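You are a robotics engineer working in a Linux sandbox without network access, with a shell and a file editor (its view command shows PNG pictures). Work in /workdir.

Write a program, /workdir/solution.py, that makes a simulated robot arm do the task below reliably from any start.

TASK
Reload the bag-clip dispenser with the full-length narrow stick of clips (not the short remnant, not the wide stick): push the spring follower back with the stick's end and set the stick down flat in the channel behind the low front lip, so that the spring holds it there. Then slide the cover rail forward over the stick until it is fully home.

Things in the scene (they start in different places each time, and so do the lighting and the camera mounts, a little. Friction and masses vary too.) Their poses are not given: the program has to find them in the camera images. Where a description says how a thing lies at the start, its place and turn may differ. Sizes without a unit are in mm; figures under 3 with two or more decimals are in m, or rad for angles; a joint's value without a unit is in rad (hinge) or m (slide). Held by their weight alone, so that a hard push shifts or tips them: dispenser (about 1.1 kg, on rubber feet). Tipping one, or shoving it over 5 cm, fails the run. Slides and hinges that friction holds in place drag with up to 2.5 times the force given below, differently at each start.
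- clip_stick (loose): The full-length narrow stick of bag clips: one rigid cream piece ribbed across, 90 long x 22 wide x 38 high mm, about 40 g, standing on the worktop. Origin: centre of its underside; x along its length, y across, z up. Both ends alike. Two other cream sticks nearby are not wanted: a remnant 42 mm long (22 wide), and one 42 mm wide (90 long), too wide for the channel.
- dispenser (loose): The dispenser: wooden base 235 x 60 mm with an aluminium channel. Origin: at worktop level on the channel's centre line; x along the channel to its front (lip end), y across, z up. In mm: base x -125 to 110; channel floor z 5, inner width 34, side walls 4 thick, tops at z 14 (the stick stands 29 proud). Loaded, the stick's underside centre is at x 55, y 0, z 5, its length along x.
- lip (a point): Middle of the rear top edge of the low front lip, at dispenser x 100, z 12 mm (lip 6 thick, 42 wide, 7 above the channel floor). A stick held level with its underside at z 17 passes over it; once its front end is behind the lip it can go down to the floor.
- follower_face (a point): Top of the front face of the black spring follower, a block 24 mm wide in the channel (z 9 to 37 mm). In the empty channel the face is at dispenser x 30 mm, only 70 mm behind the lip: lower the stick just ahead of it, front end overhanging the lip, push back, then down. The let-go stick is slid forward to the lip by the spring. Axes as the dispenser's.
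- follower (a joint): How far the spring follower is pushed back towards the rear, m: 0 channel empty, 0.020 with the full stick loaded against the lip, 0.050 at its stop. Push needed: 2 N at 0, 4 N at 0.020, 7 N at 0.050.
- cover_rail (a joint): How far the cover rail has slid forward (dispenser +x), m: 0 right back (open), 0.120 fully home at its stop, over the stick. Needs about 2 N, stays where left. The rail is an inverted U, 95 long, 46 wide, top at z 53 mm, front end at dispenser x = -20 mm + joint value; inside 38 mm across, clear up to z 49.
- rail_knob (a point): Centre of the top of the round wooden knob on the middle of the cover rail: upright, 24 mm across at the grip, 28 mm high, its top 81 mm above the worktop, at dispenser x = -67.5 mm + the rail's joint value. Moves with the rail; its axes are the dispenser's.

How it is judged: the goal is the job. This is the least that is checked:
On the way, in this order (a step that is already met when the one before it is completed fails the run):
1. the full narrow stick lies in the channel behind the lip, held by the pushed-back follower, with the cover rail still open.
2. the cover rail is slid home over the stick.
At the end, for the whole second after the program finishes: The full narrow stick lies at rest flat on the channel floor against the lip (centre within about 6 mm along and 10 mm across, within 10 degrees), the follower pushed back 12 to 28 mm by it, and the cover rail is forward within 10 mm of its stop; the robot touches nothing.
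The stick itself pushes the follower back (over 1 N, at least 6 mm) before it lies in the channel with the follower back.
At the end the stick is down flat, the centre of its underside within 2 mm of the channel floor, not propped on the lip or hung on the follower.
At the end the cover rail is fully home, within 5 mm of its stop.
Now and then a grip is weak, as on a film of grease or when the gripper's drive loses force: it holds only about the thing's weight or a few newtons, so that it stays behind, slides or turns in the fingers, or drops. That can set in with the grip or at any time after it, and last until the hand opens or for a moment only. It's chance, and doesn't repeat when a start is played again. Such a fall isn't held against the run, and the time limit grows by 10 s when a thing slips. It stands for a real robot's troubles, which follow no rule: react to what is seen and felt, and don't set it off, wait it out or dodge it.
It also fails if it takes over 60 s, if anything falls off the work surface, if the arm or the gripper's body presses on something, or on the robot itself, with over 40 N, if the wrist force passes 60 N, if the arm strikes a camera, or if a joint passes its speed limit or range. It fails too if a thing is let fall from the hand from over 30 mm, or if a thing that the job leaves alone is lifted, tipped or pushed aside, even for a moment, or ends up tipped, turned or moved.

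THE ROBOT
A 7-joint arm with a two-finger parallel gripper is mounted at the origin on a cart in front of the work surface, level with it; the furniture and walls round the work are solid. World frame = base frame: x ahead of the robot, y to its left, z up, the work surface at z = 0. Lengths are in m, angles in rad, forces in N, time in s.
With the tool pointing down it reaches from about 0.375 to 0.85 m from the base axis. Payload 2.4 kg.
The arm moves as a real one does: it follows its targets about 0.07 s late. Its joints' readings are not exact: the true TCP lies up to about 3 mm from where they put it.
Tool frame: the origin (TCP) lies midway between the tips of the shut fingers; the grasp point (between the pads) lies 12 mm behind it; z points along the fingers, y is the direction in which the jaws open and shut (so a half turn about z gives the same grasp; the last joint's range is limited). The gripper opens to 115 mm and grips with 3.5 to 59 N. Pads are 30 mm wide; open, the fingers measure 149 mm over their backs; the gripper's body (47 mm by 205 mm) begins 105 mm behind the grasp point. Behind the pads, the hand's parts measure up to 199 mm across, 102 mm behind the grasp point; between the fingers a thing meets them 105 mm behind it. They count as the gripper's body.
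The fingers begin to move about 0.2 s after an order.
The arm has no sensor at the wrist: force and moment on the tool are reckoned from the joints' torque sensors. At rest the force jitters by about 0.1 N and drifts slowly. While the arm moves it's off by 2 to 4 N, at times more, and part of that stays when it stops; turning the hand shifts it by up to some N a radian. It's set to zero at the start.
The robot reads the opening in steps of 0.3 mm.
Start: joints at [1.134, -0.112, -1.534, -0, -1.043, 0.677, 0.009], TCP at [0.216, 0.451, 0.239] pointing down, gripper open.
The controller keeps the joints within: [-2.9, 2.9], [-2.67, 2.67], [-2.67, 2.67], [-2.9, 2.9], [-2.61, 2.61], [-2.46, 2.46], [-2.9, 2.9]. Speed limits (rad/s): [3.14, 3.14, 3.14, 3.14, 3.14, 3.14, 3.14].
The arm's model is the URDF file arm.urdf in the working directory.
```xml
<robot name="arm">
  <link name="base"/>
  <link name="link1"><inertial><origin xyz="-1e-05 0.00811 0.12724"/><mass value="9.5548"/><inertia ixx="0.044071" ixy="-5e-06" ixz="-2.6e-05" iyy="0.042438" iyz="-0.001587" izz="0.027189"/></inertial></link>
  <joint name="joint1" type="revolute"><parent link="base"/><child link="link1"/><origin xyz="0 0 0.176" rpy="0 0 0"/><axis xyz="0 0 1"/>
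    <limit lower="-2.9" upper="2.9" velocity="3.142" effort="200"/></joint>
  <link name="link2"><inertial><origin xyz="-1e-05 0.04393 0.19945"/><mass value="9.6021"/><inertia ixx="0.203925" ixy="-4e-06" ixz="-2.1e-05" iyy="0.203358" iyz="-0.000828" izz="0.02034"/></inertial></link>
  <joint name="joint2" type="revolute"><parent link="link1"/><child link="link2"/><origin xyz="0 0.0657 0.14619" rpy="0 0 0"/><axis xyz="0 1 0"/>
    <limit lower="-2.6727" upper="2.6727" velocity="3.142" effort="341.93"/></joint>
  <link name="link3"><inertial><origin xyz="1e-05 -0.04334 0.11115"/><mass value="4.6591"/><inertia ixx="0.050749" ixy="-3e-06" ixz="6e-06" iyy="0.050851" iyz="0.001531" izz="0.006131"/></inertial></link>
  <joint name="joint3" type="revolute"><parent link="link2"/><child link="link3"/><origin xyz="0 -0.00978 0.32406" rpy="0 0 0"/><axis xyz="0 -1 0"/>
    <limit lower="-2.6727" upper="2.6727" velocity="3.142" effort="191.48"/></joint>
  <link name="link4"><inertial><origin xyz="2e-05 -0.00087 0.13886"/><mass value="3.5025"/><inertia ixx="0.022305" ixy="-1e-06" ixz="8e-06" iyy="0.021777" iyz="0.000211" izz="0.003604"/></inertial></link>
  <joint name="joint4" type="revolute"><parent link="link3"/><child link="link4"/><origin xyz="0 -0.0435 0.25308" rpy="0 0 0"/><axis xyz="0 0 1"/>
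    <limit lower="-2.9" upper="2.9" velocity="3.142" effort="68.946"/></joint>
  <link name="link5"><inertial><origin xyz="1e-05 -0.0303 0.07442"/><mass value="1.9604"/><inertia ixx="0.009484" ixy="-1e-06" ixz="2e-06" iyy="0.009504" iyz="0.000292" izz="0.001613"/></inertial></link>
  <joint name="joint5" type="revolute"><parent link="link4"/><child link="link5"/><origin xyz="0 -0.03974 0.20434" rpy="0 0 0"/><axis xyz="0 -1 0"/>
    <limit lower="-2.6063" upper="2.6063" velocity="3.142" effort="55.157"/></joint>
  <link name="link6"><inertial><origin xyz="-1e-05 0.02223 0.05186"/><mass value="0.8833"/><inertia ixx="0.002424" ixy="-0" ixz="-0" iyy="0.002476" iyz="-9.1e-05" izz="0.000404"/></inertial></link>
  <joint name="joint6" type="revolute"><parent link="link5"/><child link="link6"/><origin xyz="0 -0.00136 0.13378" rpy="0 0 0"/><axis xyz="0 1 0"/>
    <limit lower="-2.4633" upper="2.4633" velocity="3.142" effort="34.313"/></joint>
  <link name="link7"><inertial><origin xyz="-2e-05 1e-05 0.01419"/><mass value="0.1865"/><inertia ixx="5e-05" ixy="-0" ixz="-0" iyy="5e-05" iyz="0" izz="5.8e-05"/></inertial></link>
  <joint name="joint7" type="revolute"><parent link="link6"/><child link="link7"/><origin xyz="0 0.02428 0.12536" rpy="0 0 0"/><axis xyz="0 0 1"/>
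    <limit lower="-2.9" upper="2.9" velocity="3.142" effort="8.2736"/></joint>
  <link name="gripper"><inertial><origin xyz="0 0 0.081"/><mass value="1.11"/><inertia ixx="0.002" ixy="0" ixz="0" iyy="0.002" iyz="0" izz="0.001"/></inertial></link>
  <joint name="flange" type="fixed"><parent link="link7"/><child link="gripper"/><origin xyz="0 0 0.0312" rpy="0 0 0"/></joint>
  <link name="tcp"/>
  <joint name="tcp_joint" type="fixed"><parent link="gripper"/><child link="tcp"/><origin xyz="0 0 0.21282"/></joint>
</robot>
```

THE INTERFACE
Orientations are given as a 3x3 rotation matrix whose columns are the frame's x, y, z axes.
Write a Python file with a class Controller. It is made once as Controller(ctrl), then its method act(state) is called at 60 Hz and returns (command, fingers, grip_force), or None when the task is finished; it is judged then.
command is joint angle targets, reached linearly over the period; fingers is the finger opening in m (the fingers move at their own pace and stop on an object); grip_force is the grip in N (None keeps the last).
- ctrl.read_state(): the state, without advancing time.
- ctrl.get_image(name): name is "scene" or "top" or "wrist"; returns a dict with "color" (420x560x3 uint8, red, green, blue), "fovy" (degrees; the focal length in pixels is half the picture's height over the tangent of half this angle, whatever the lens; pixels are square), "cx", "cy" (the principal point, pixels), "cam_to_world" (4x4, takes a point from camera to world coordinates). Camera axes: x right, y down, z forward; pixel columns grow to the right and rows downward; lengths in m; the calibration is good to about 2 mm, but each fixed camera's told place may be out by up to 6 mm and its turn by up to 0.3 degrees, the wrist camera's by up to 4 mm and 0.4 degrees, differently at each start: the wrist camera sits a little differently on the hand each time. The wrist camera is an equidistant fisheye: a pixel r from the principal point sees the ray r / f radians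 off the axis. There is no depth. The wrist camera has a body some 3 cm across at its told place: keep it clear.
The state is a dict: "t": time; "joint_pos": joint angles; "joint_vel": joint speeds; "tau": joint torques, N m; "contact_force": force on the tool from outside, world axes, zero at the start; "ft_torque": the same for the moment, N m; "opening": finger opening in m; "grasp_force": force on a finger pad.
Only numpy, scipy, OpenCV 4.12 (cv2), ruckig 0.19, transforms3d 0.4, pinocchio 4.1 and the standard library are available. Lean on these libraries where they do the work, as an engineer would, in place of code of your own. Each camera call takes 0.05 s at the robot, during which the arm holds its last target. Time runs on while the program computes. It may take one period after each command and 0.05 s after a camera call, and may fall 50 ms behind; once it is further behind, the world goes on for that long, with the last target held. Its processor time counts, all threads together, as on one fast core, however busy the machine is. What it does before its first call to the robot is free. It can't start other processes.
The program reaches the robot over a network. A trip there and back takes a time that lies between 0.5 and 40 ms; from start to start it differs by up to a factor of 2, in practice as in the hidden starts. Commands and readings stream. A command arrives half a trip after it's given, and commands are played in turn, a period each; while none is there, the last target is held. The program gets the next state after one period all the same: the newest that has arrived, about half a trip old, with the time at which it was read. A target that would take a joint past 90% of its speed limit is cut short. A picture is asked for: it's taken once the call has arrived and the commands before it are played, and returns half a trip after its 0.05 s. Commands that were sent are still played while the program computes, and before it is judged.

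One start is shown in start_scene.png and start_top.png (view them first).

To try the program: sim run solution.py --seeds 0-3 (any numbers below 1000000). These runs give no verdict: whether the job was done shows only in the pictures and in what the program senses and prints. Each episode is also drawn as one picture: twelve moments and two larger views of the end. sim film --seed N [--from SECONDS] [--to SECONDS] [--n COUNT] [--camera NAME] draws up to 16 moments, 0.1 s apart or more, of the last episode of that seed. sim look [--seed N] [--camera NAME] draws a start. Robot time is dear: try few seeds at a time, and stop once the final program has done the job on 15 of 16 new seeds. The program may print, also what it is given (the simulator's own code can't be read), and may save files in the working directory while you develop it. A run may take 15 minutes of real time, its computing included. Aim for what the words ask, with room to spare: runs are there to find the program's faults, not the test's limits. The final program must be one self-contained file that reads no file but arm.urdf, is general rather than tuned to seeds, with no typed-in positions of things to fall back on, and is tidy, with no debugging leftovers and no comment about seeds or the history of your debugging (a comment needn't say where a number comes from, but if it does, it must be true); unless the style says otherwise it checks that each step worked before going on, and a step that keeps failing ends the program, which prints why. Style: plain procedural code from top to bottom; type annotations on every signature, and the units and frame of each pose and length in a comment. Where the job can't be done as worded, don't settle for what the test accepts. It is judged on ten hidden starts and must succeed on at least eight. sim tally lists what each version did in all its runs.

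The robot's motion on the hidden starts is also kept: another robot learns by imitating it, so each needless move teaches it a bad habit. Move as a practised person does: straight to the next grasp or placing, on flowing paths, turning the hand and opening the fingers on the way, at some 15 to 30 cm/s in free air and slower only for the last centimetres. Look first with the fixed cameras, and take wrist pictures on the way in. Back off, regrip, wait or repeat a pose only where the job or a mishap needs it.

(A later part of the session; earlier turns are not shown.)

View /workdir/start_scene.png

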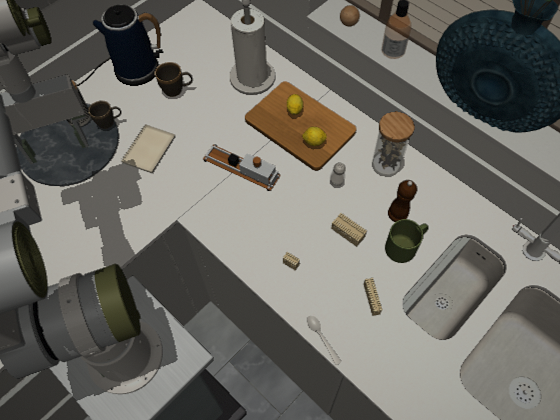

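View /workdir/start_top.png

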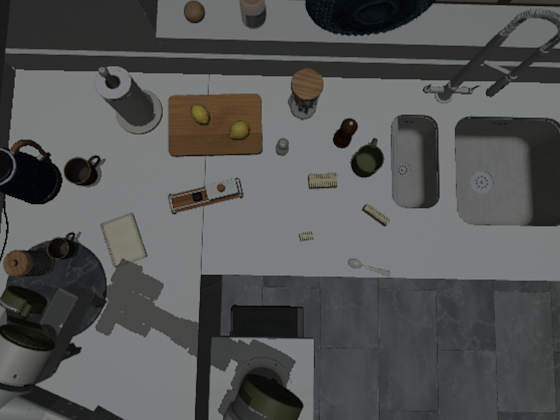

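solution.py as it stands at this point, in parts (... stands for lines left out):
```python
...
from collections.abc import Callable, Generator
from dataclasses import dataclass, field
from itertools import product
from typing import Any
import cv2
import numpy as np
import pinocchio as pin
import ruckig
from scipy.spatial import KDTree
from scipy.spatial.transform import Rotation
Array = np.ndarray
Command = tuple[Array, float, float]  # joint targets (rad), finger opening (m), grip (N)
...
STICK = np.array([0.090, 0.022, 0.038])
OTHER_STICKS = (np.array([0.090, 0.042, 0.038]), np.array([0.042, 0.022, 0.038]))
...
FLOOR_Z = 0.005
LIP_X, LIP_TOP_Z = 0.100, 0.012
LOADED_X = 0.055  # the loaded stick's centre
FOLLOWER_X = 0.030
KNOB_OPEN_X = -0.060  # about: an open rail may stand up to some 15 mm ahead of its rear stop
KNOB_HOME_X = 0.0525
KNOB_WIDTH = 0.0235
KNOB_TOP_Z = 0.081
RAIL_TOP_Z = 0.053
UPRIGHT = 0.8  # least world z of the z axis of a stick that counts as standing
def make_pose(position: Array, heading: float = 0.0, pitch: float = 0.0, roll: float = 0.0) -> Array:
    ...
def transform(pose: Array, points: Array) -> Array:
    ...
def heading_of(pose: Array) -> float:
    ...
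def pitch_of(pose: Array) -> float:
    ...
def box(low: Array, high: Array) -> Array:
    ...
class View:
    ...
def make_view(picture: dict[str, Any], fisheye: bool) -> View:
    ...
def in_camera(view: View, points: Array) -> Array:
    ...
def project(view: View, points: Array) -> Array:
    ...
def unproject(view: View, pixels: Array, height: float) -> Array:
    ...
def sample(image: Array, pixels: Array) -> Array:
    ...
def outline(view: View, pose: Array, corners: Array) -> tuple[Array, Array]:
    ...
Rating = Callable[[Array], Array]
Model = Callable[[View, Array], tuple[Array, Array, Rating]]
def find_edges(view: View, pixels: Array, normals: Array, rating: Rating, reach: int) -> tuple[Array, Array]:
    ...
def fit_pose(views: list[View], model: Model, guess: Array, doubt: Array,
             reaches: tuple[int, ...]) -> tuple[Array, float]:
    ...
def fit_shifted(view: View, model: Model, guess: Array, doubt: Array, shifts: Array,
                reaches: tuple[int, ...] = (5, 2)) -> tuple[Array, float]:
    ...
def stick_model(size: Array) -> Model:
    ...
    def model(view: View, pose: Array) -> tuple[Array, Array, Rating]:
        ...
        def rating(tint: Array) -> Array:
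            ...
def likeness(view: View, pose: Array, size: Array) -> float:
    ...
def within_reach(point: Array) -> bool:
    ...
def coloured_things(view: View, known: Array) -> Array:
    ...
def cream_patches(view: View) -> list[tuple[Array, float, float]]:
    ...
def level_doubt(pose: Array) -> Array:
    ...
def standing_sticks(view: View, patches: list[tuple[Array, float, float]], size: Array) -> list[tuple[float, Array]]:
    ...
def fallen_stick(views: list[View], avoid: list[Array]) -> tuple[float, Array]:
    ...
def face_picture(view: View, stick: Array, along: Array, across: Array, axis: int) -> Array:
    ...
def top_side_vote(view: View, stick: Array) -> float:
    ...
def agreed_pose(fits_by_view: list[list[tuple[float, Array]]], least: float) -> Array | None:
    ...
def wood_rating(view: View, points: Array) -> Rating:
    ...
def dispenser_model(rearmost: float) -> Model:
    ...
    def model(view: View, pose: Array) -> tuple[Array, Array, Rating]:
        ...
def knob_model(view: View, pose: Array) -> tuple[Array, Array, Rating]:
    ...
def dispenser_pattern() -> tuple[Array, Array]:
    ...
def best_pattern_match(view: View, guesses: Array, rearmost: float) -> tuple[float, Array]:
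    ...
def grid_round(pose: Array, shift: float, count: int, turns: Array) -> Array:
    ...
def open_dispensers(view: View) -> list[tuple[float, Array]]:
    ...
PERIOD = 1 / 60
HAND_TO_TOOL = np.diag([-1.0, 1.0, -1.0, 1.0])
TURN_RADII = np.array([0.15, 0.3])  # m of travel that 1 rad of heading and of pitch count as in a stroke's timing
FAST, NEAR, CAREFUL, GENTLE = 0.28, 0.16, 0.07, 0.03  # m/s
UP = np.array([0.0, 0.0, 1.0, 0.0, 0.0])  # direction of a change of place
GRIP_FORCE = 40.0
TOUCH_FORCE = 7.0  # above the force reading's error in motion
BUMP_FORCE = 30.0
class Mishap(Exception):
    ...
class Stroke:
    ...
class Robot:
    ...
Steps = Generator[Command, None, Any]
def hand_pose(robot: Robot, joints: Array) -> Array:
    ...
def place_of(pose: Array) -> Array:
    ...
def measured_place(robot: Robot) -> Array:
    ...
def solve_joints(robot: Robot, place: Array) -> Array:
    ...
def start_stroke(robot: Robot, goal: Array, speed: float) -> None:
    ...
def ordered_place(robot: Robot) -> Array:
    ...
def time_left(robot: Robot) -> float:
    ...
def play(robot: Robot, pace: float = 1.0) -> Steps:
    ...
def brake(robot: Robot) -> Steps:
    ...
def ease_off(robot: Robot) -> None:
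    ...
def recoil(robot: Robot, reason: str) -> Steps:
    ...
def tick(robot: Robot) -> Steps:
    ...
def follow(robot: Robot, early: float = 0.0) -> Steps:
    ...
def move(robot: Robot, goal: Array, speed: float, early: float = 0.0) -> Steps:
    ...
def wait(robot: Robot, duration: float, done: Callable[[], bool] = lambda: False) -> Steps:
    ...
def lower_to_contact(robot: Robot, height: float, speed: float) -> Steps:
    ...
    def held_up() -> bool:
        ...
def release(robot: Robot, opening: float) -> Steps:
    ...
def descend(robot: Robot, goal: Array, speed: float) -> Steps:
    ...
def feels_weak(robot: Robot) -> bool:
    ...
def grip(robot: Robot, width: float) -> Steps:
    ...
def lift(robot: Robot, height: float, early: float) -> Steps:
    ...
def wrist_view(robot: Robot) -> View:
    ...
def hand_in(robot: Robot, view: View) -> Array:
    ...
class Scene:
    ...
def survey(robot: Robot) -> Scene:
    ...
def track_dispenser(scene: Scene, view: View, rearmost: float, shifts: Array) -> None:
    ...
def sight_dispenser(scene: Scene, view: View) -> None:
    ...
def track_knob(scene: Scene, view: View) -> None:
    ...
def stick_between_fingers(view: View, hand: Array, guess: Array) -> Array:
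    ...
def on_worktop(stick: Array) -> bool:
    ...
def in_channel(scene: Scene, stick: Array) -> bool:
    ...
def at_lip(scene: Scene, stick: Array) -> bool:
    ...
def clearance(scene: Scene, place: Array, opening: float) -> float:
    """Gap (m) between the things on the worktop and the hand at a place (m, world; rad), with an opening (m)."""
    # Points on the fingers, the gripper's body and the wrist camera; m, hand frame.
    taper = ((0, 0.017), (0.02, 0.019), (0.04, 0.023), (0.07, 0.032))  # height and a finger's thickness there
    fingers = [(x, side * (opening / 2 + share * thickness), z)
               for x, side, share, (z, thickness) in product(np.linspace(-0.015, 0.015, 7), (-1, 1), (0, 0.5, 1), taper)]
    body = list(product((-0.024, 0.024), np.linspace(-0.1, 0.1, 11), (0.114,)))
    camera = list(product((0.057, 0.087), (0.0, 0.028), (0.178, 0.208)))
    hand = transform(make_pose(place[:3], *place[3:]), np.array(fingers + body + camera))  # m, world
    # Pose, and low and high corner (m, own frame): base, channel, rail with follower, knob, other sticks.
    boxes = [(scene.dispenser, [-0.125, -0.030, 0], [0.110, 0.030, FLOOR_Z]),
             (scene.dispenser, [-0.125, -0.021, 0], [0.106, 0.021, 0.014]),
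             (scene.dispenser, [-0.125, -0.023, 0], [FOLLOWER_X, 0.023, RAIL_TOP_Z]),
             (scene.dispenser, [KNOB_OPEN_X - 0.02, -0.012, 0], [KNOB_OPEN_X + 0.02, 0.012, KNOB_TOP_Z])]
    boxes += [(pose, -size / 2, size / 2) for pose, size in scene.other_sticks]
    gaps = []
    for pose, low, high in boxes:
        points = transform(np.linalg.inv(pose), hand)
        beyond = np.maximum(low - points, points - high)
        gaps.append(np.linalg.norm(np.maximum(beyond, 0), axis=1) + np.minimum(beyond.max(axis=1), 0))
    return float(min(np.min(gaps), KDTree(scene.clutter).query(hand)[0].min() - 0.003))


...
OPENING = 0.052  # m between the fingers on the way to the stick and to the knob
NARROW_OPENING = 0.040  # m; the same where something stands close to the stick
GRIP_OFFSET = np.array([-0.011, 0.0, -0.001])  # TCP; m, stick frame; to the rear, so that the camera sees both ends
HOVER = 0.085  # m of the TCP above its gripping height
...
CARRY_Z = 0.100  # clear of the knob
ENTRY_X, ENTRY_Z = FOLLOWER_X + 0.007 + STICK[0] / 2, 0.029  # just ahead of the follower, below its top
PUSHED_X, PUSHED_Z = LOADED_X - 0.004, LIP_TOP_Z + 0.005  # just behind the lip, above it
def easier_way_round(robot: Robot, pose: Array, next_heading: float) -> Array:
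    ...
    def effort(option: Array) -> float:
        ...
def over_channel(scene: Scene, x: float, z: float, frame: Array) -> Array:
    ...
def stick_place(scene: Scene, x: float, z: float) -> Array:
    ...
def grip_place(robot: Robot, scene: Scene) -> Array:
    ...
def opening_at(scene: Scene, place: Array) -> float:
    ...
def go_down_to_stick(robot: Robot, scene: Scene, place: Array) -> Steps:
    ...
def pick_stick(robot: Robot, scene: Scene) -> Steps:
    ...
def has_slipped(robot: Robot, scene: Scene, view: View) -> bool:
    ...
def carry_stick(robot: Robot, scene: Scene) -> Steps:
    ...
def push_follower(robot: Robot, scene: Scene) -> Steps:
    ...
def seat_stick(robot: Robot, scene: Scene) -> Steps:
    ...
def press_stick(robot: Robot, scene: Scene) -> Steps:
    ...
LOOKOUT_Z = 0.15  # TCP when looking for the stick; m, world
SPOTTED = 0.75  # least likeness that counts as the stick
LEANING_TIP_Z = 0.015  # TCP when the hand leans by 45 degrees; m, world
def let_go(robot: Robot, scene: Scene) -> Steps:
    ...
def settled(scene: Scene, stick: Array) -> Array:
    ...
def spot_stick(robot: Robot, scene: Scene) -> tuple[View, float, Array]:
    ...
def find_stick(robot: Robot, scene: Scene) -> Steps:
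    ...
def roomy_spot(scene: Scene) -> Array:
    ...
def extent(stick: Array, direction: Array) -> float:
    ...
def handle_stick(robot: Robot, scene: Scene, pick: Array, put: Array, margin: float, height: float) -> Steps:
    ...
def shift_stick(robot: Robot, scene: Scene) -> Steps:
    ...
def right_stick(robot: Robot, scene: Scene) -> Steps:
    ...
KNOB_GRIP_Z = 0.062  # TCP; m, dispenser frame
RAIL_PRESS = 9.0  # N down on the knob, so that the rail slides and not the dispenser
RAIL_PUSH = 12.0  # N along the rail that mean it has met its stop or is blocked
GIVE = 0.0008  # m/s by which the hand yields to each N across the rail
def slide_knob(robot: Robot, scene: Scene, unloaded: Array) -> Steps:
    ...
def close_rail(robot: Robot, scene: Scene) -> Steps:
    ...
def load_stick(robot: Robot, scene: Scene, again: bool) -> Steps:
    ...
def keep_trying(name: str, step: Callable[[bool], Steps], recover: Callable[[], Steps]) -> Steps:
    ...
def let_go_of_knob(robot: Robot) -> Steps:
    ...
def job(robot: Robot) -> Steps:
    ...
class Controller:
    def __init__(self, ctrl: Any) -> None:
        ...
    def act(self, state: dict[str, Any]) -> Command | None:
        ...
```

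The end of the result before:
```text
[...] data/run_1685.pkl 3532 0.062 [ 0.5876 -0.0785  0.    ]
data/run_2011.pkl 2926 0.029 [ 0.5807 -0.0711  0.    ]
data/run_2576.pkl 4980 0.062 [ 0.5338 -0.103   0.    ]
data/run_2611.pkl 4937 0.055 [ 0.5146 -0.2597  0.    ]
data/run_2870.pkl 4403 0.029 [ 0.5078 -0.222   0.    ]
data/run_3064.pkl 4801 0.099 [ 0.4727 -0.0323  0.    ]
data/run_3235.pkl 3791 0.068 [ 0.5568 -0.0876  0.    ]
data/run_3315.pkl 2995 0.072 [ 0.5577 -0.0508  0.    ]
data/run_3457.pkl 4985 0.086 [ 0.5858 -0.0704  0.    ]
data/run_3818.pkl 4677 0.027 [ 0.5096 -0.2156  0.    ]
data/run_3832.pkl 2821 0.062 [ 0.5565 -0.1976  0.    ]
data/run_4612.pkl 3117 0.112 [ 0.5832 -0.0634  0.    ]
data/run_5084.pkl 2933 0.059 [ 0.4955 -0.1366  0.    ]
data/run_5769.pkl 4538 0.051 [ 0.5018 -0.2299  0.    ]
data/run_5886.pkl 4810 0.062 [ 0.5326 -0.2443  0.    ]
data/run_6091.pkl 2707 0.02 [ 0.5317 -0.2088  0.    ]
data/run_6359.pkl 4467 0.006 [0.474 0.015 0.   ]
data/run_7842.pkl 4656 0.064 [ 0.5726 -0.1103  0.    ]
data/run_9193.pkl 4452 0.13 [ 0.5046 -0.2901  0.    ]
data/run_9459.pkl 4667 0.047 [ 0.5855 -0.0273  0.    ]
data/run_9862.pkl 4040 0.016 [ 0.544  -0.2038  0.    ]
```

```bash
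cd /workdir && sed -n 98,104p p3.py && python - <<'E'
s=open('p3.py').read()
a='''               for x, side, share, (z, thickness) in product(np.linspace(-0.015, 0.015, 7), (-1, 1), (0, 0.5, 1), taper)]'''
assert a in s
s=s.replace(a,'''               for x in np.linspace(-0.015, 0.015, 7)
               for side, share, (z, thickness) in product((-1, 1), (0, 0.5, 1), taper)]''')
open('p3.py','w').write(s)
E
cat p1.py p2.py p3.py > solution.py; awk 'length>120{print FILENAME": "FNR}' p?.py
python - <<'E'
import ast
src=open('/workdir/solution.py').read();t=ast.parse(src)
names=[n.id for n in ast.walk(t) if isinstance(n,ast.Name) and isinstance(n.ctx,ast.Load)]
for n in t.body:
    if isinstance(n,(ast.FunctionDef,ast.ClassDef)) and n.name not in names: print('unused',n.name)
    if isinstance(n,ast.Assign):
        for x in ast.walk(n.targets[0]):
            if isinstance(x,ast.Name) and x.id not in names: print('unused',x.id)
    if isinstance(n,(ast.Import,ast.ImportFrom)):
        for a in n.names:
            if (a.asname or a.name) not in names: print('unused import',a.name)
for f in ast.walk(t):
    if isinstance(f,ast.FunctionDef):
        used={n.id for n in ast.walk(f) if isinstance(n,ast.Name) and isinstance(n.ctx,ast.Load)}
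        for a in f.args.args:
            if a.arg!='self' and (a.annotation is None or a.arg not in used): print('arg',f.name,a.arg)
        if f.returns is None: print('ret',f.name)
        for n in ast.walk(f):
            if isinstance(n,ast.Name) and isinstance(n.ctx,ast.Store) and n.id not in used and n.id!='_': print('var',f.name,n.id)
E
sim run solution.py --seeds 200-203
```

```text
    """Gap (m) between the things on the worktop and the hand at a place (m, world; rad), with an opening (m)."""
    # Points on the fingers, the gripper's body and the wrist camera; m, hand frame.
    taper = ((0, 0.017), (0.02, 0.019), (0.04, 0.023), (0.07, 0.032))  # height and a finger's thickness there
    fingers = [(x, side * (opening / 2 + share * thickness), z)
               for x, side, share, (z, thickness) in product(np.linspace(-0.015, 0.015, 7), (-1, 1), (0, 0.5, 1), taper)]
    body = list(product((-0.024, 0.024), np.linspace(-0.1, 0.1, 11), (0.114,)))
    camera = list(product((0.057, 0.087), (0.0, 0.028), (0.178, 0.208)))
unused Controller
seed 200: ran (17.02 s, 0.09 s of it while the program computed)
  peaks (forces smoothed over 0.04 s; joint_speed as a share of its limit): {'wrist_N': 19.87, 'joint_speed': 0.34}
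  printed:
    Done: the stick is loaded and the rail is home.
seed 201: ran (20.21 s, 0.08 s of it while the program computed)
  peaks (forces smoothed over 0.04 s; joint_speed as a share of its limit): {'wrist_N': 13.22, 'joint_speed': 0.23}
  printed:
    loading the stick, try 1: the grip has gone weak
    Done: the stick is loaded and the rail is home.
seed 202: ran (17.07 s, 0.07 s of it while the program computed)
  peaks (forces smoothed over 0.04 s; joint_speed as a share of its limit): {'wrist_N': 14.92, 'joint_speed': 0.31}
  printed:
    Done: the stick is loaded and the rail is home.
seed 203: ran (24.77 s, 0.07 s of it while the program computed)
  peaks (forces smoothed over 0.04 s; joint_speed as a share of its limit): {'wrist_N': 18.03, 'joint_speed': 0.27}
  printed:
    loading the stick, try 1: the grip has gone weak
    loading the stick, try 2: the grip has gone weak
    Done: the stick is loaded and the rail is home.
seed 200 drawn, picture: /workdir/pics/film_39_200.png
seed 201 drawn, picture: /workdir/pics/film_39_201.png
seed 202 drawn, picture: /workdir/pics/film_39_202.png
seed 203 drawn, picture: /workdir/pics/film_39_203.png
4 run
```

View /workdir/pics/film_39_203.png

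View /workdir/pics/film_39_200.png

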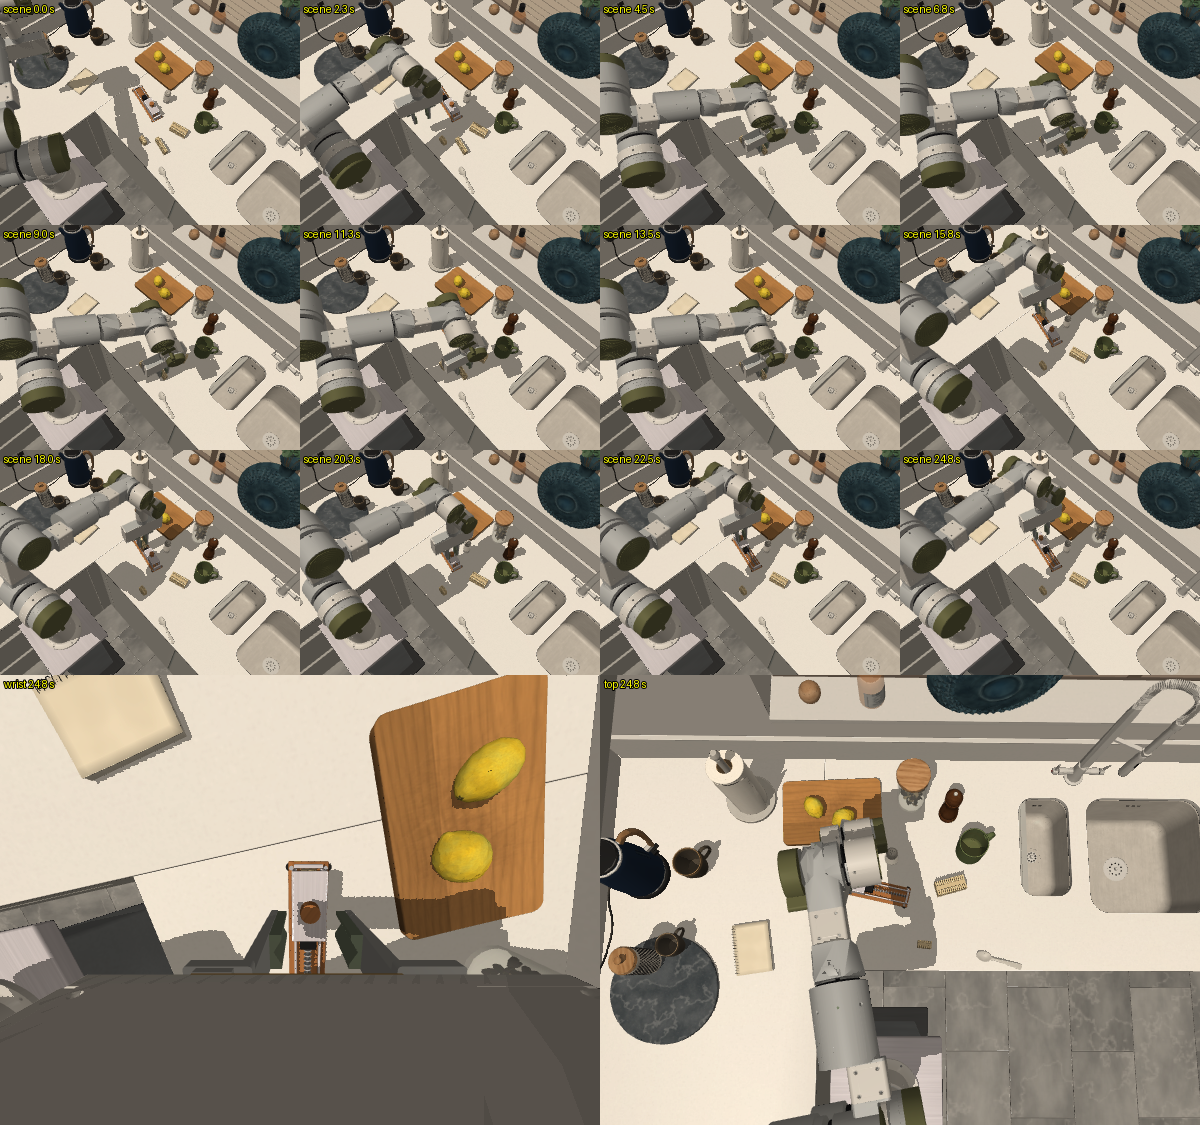

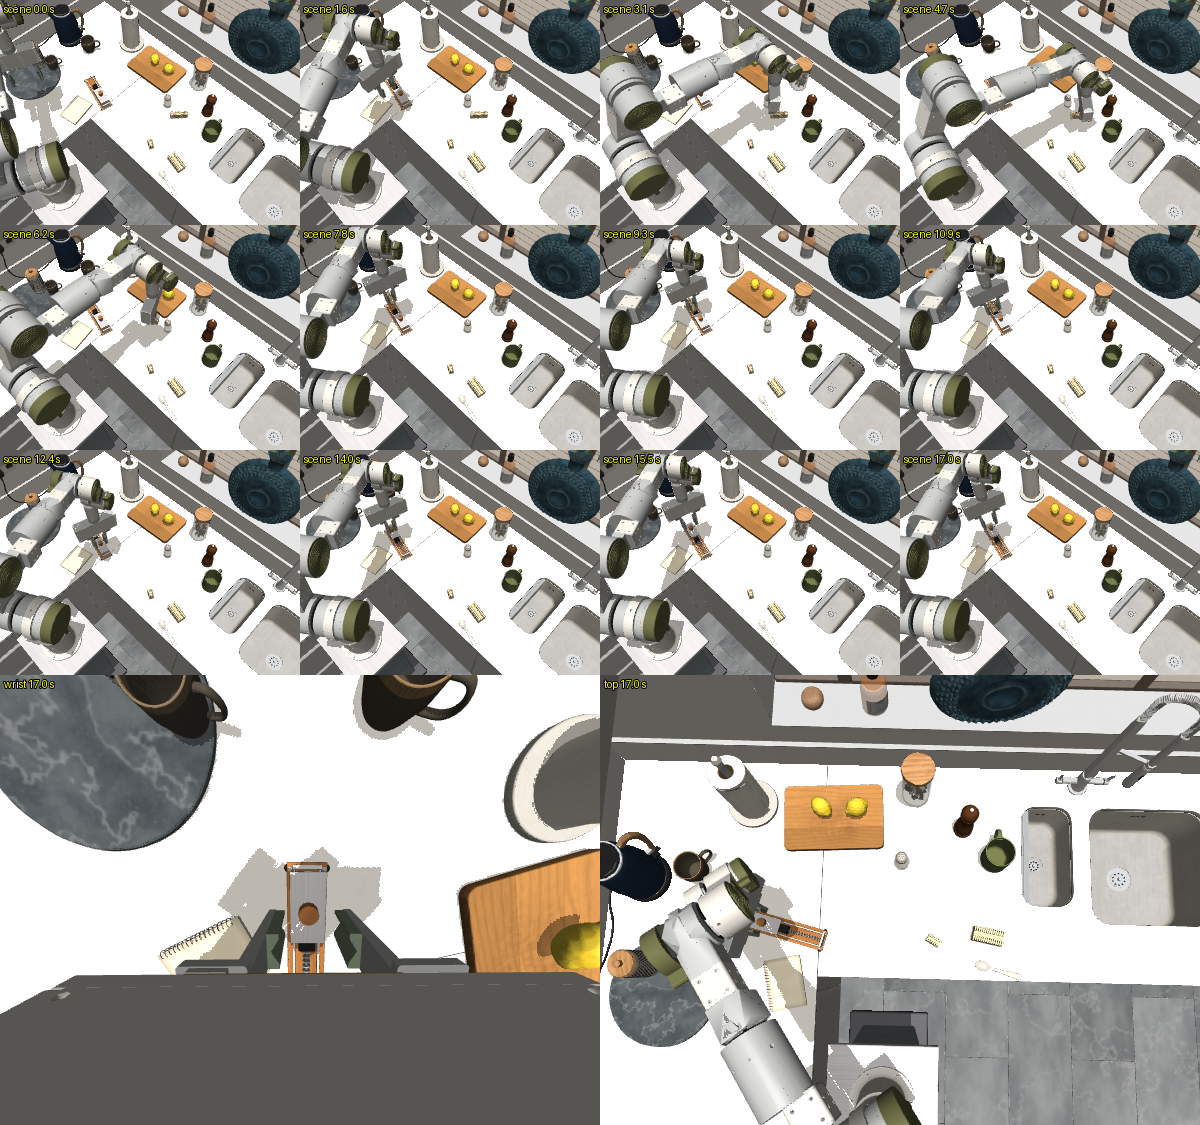

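```bash
cd /workdir && cat > t11.py <<'E'
import pickle,numpy as np,cv2,solution as S
log,pics,notes=pickle.load(open('data/run_2011.pkl','rb'))
a=pics[0][2]['color'][...,::-1];b=pics[1][2]['color'][...,::-1]
cv2.imwrite('m1.png',np.hstack([cv2.resize(a[50:250,250:430],None,fx=5,fy=5),cv2.resize(b[100:300,270:450],None,fx=5,fy=5)]))
E
python t11.py; ls looks | head -3; cat t1.py | head -30
```

View /workdir/m1.png

```text
scene_0.png
scene_1.png
scene_10.png
from dev import *
from p1 import *
import time
cv2.setNumThreads(1)
s=pickle.load(open('data/start_1799213230547869960.pkl','rb'))
for seed in range(46):
    t=time.time();out=[]
    for c in('top','scene'):
        v=make_view({**s[c],'color':cv2.imread(f'looks/{c}_{seed}.png')[...,::-1].copy()},False)
        P=cream_patches(v)
        f=sorted(standing_sticks(v,P,STICK),key=lambda a:-a[0])
        oth=[a[0] for a in f if np.linalg.norm(a[1][:3,3]-f[0][1][:3,3])>.03]
        d=sorted(open_dispensers(v),key=lambda a:-a[0])
        o=[max([a[0] for a in standing_sticks(v,P,z)],default=0) for z in OTHER_STICKS]
        out.append(f"{len(P):2d} st {f[0][0]:.2f}/{max(oth,default=0):.2f} {f[0][1][:2,3].round(2)} oth {np.round(o,2)} D {np.round([a[0] for a in d],2)} {d[0][1][:2,3].round(2) if d else ''} {np.degrees(heading_of(d[0][1])) if d else 0:.0f}")
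    print(seed,' | '.join(out),f'{time.time()-t:.2f}')
```

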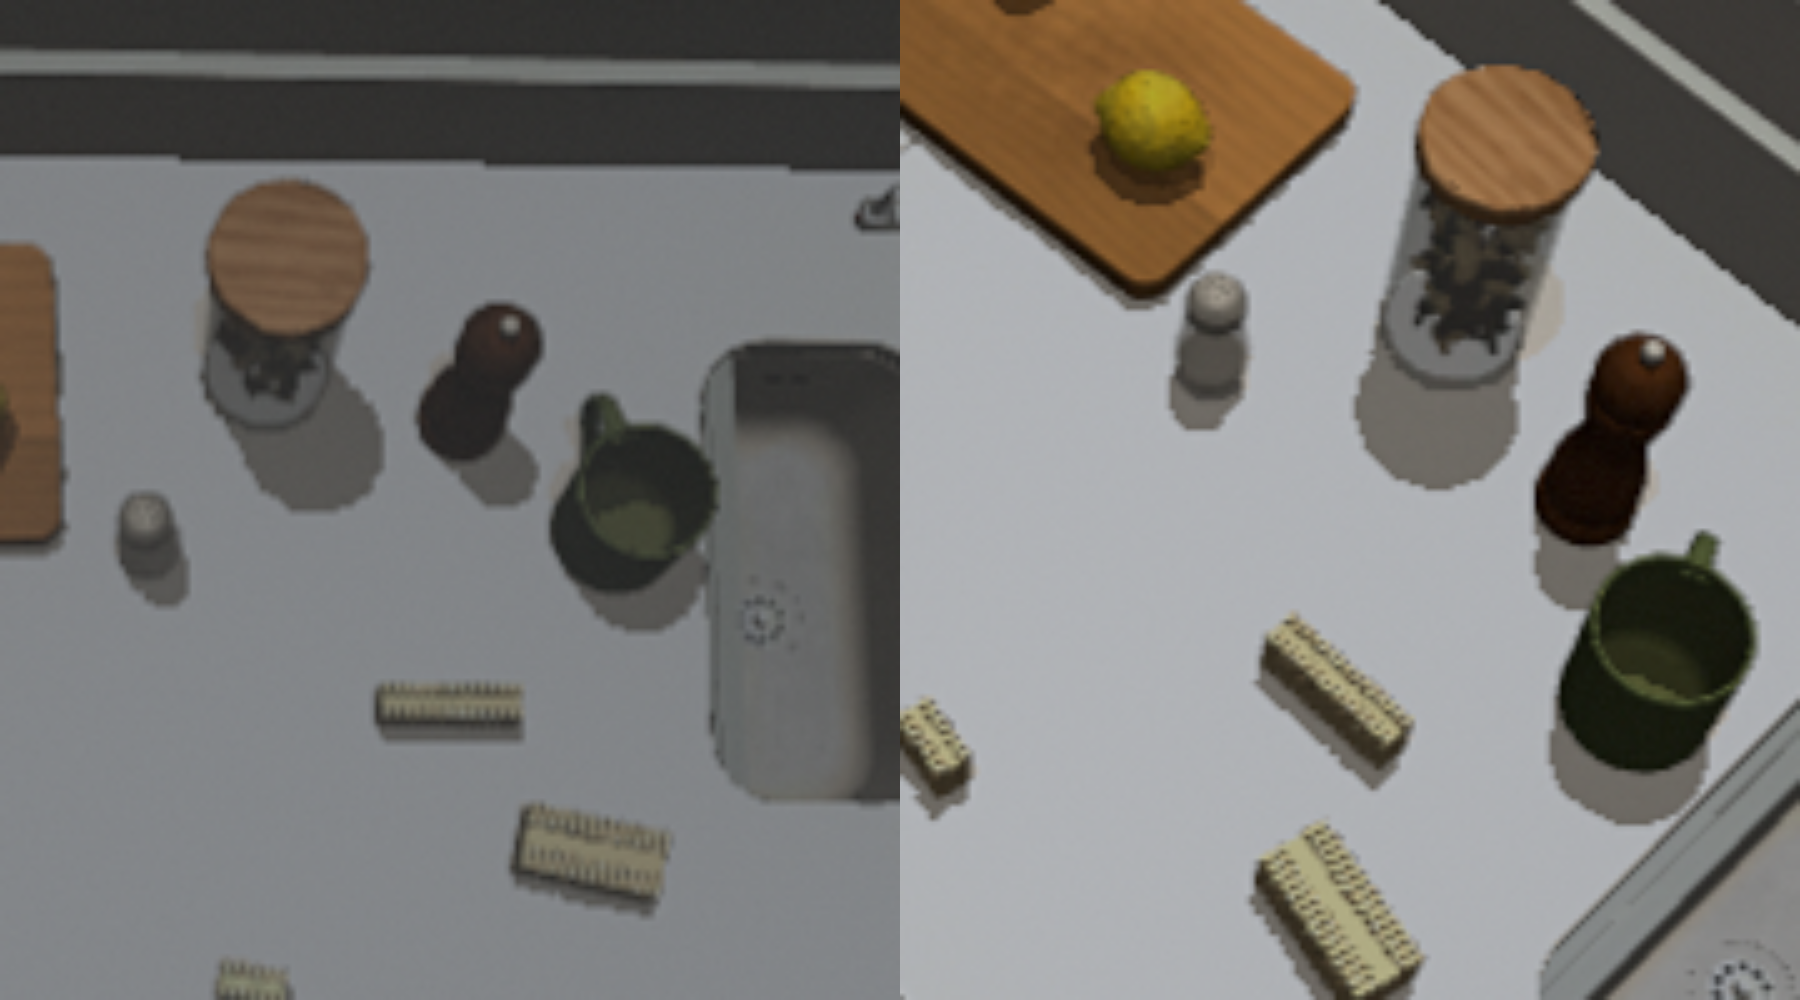

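```bash
cd /workdir && cat > t12.py <<'E'
import pickle,numpy as np,cv2,solution as S
log,pics,notes=pickle.load(open('data/run_2011.pkl','rb'))
A,B=[S.make_view(pics[i][2],False) for i in(0,1)]
for n,a,b in(('salt',(145,512),(1218,290)),('pepper',(511,325),(1653,350)),('mug',(648,490),(1672,630)),('jar',(288,256),(1508,138))):
    pa=np.array([a])/5+[250,50];pb=(np.array([b])-[900,0])/5+[270,100]
    z=min(np.arange(0,.3,.001),key=lambda z:np.linalg.norm(S.unproject(A,pa,z)-S.unproject(B,pb,z)))
    print(n,S.unproject(A,pa,z).round(3))
E
python t12.py; python t1.py | awk '{print}' | grep -o "st [0-9./]* \[[^]]*\]" | awk 'NR%2==1' | sed 's/.*\[//;s/\]//' | sort -n | tr '\n' ';'
```

```text
salt [[ 0.717 -0.046  0.106]]
pepper [[ 0.807 -0.253  0.187]]
mug [[ 0.733 -0.349  0.111]]
jar [[ 0.838 -0.124  0.207]]
 0.42 -0.19; 0.43 -0.19; 0.45 -0.07; 0.45 -0.18; 0.45 -0.19; 0.45 -0.19; 0.45 -0.36; 0.46 -0.17; 0.46 -0.18; 0.46 -0.24; 0.47 -0.15; 0.47 -0.22; 0.48 -0.22; 0.48 -0.32; 0.49 -0.02; 0.49 -0.27; 0.49 -0.38; 0.5  -0.21; 0.5  -0.23; 0.52 -0.04; 0.52 -0.11; 0.53 -0.06; 0.53 -0.2 ; 0.54 -0.21; 0.55 -0.14; 0.55 -0.21; 0.55 -0.39; 0.56 -0.09; 0.56 -0.29; 0.56 -0.36; 0.57 -0.07; 0.58 -0.04; 0.58 -0.04; 0.58 -0.11; 0.58 -0.14; 0.59 -0.06; 0.6  -0.03; 0.6  -0.27; 0.61 -0.14; 0.62 -0.24; 0.62 -0.25; 0.64 -0.19; 0.65 -0.12; 0.65 -0.19; 0.66 -0.2 ; 0.69 -0.12;
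```

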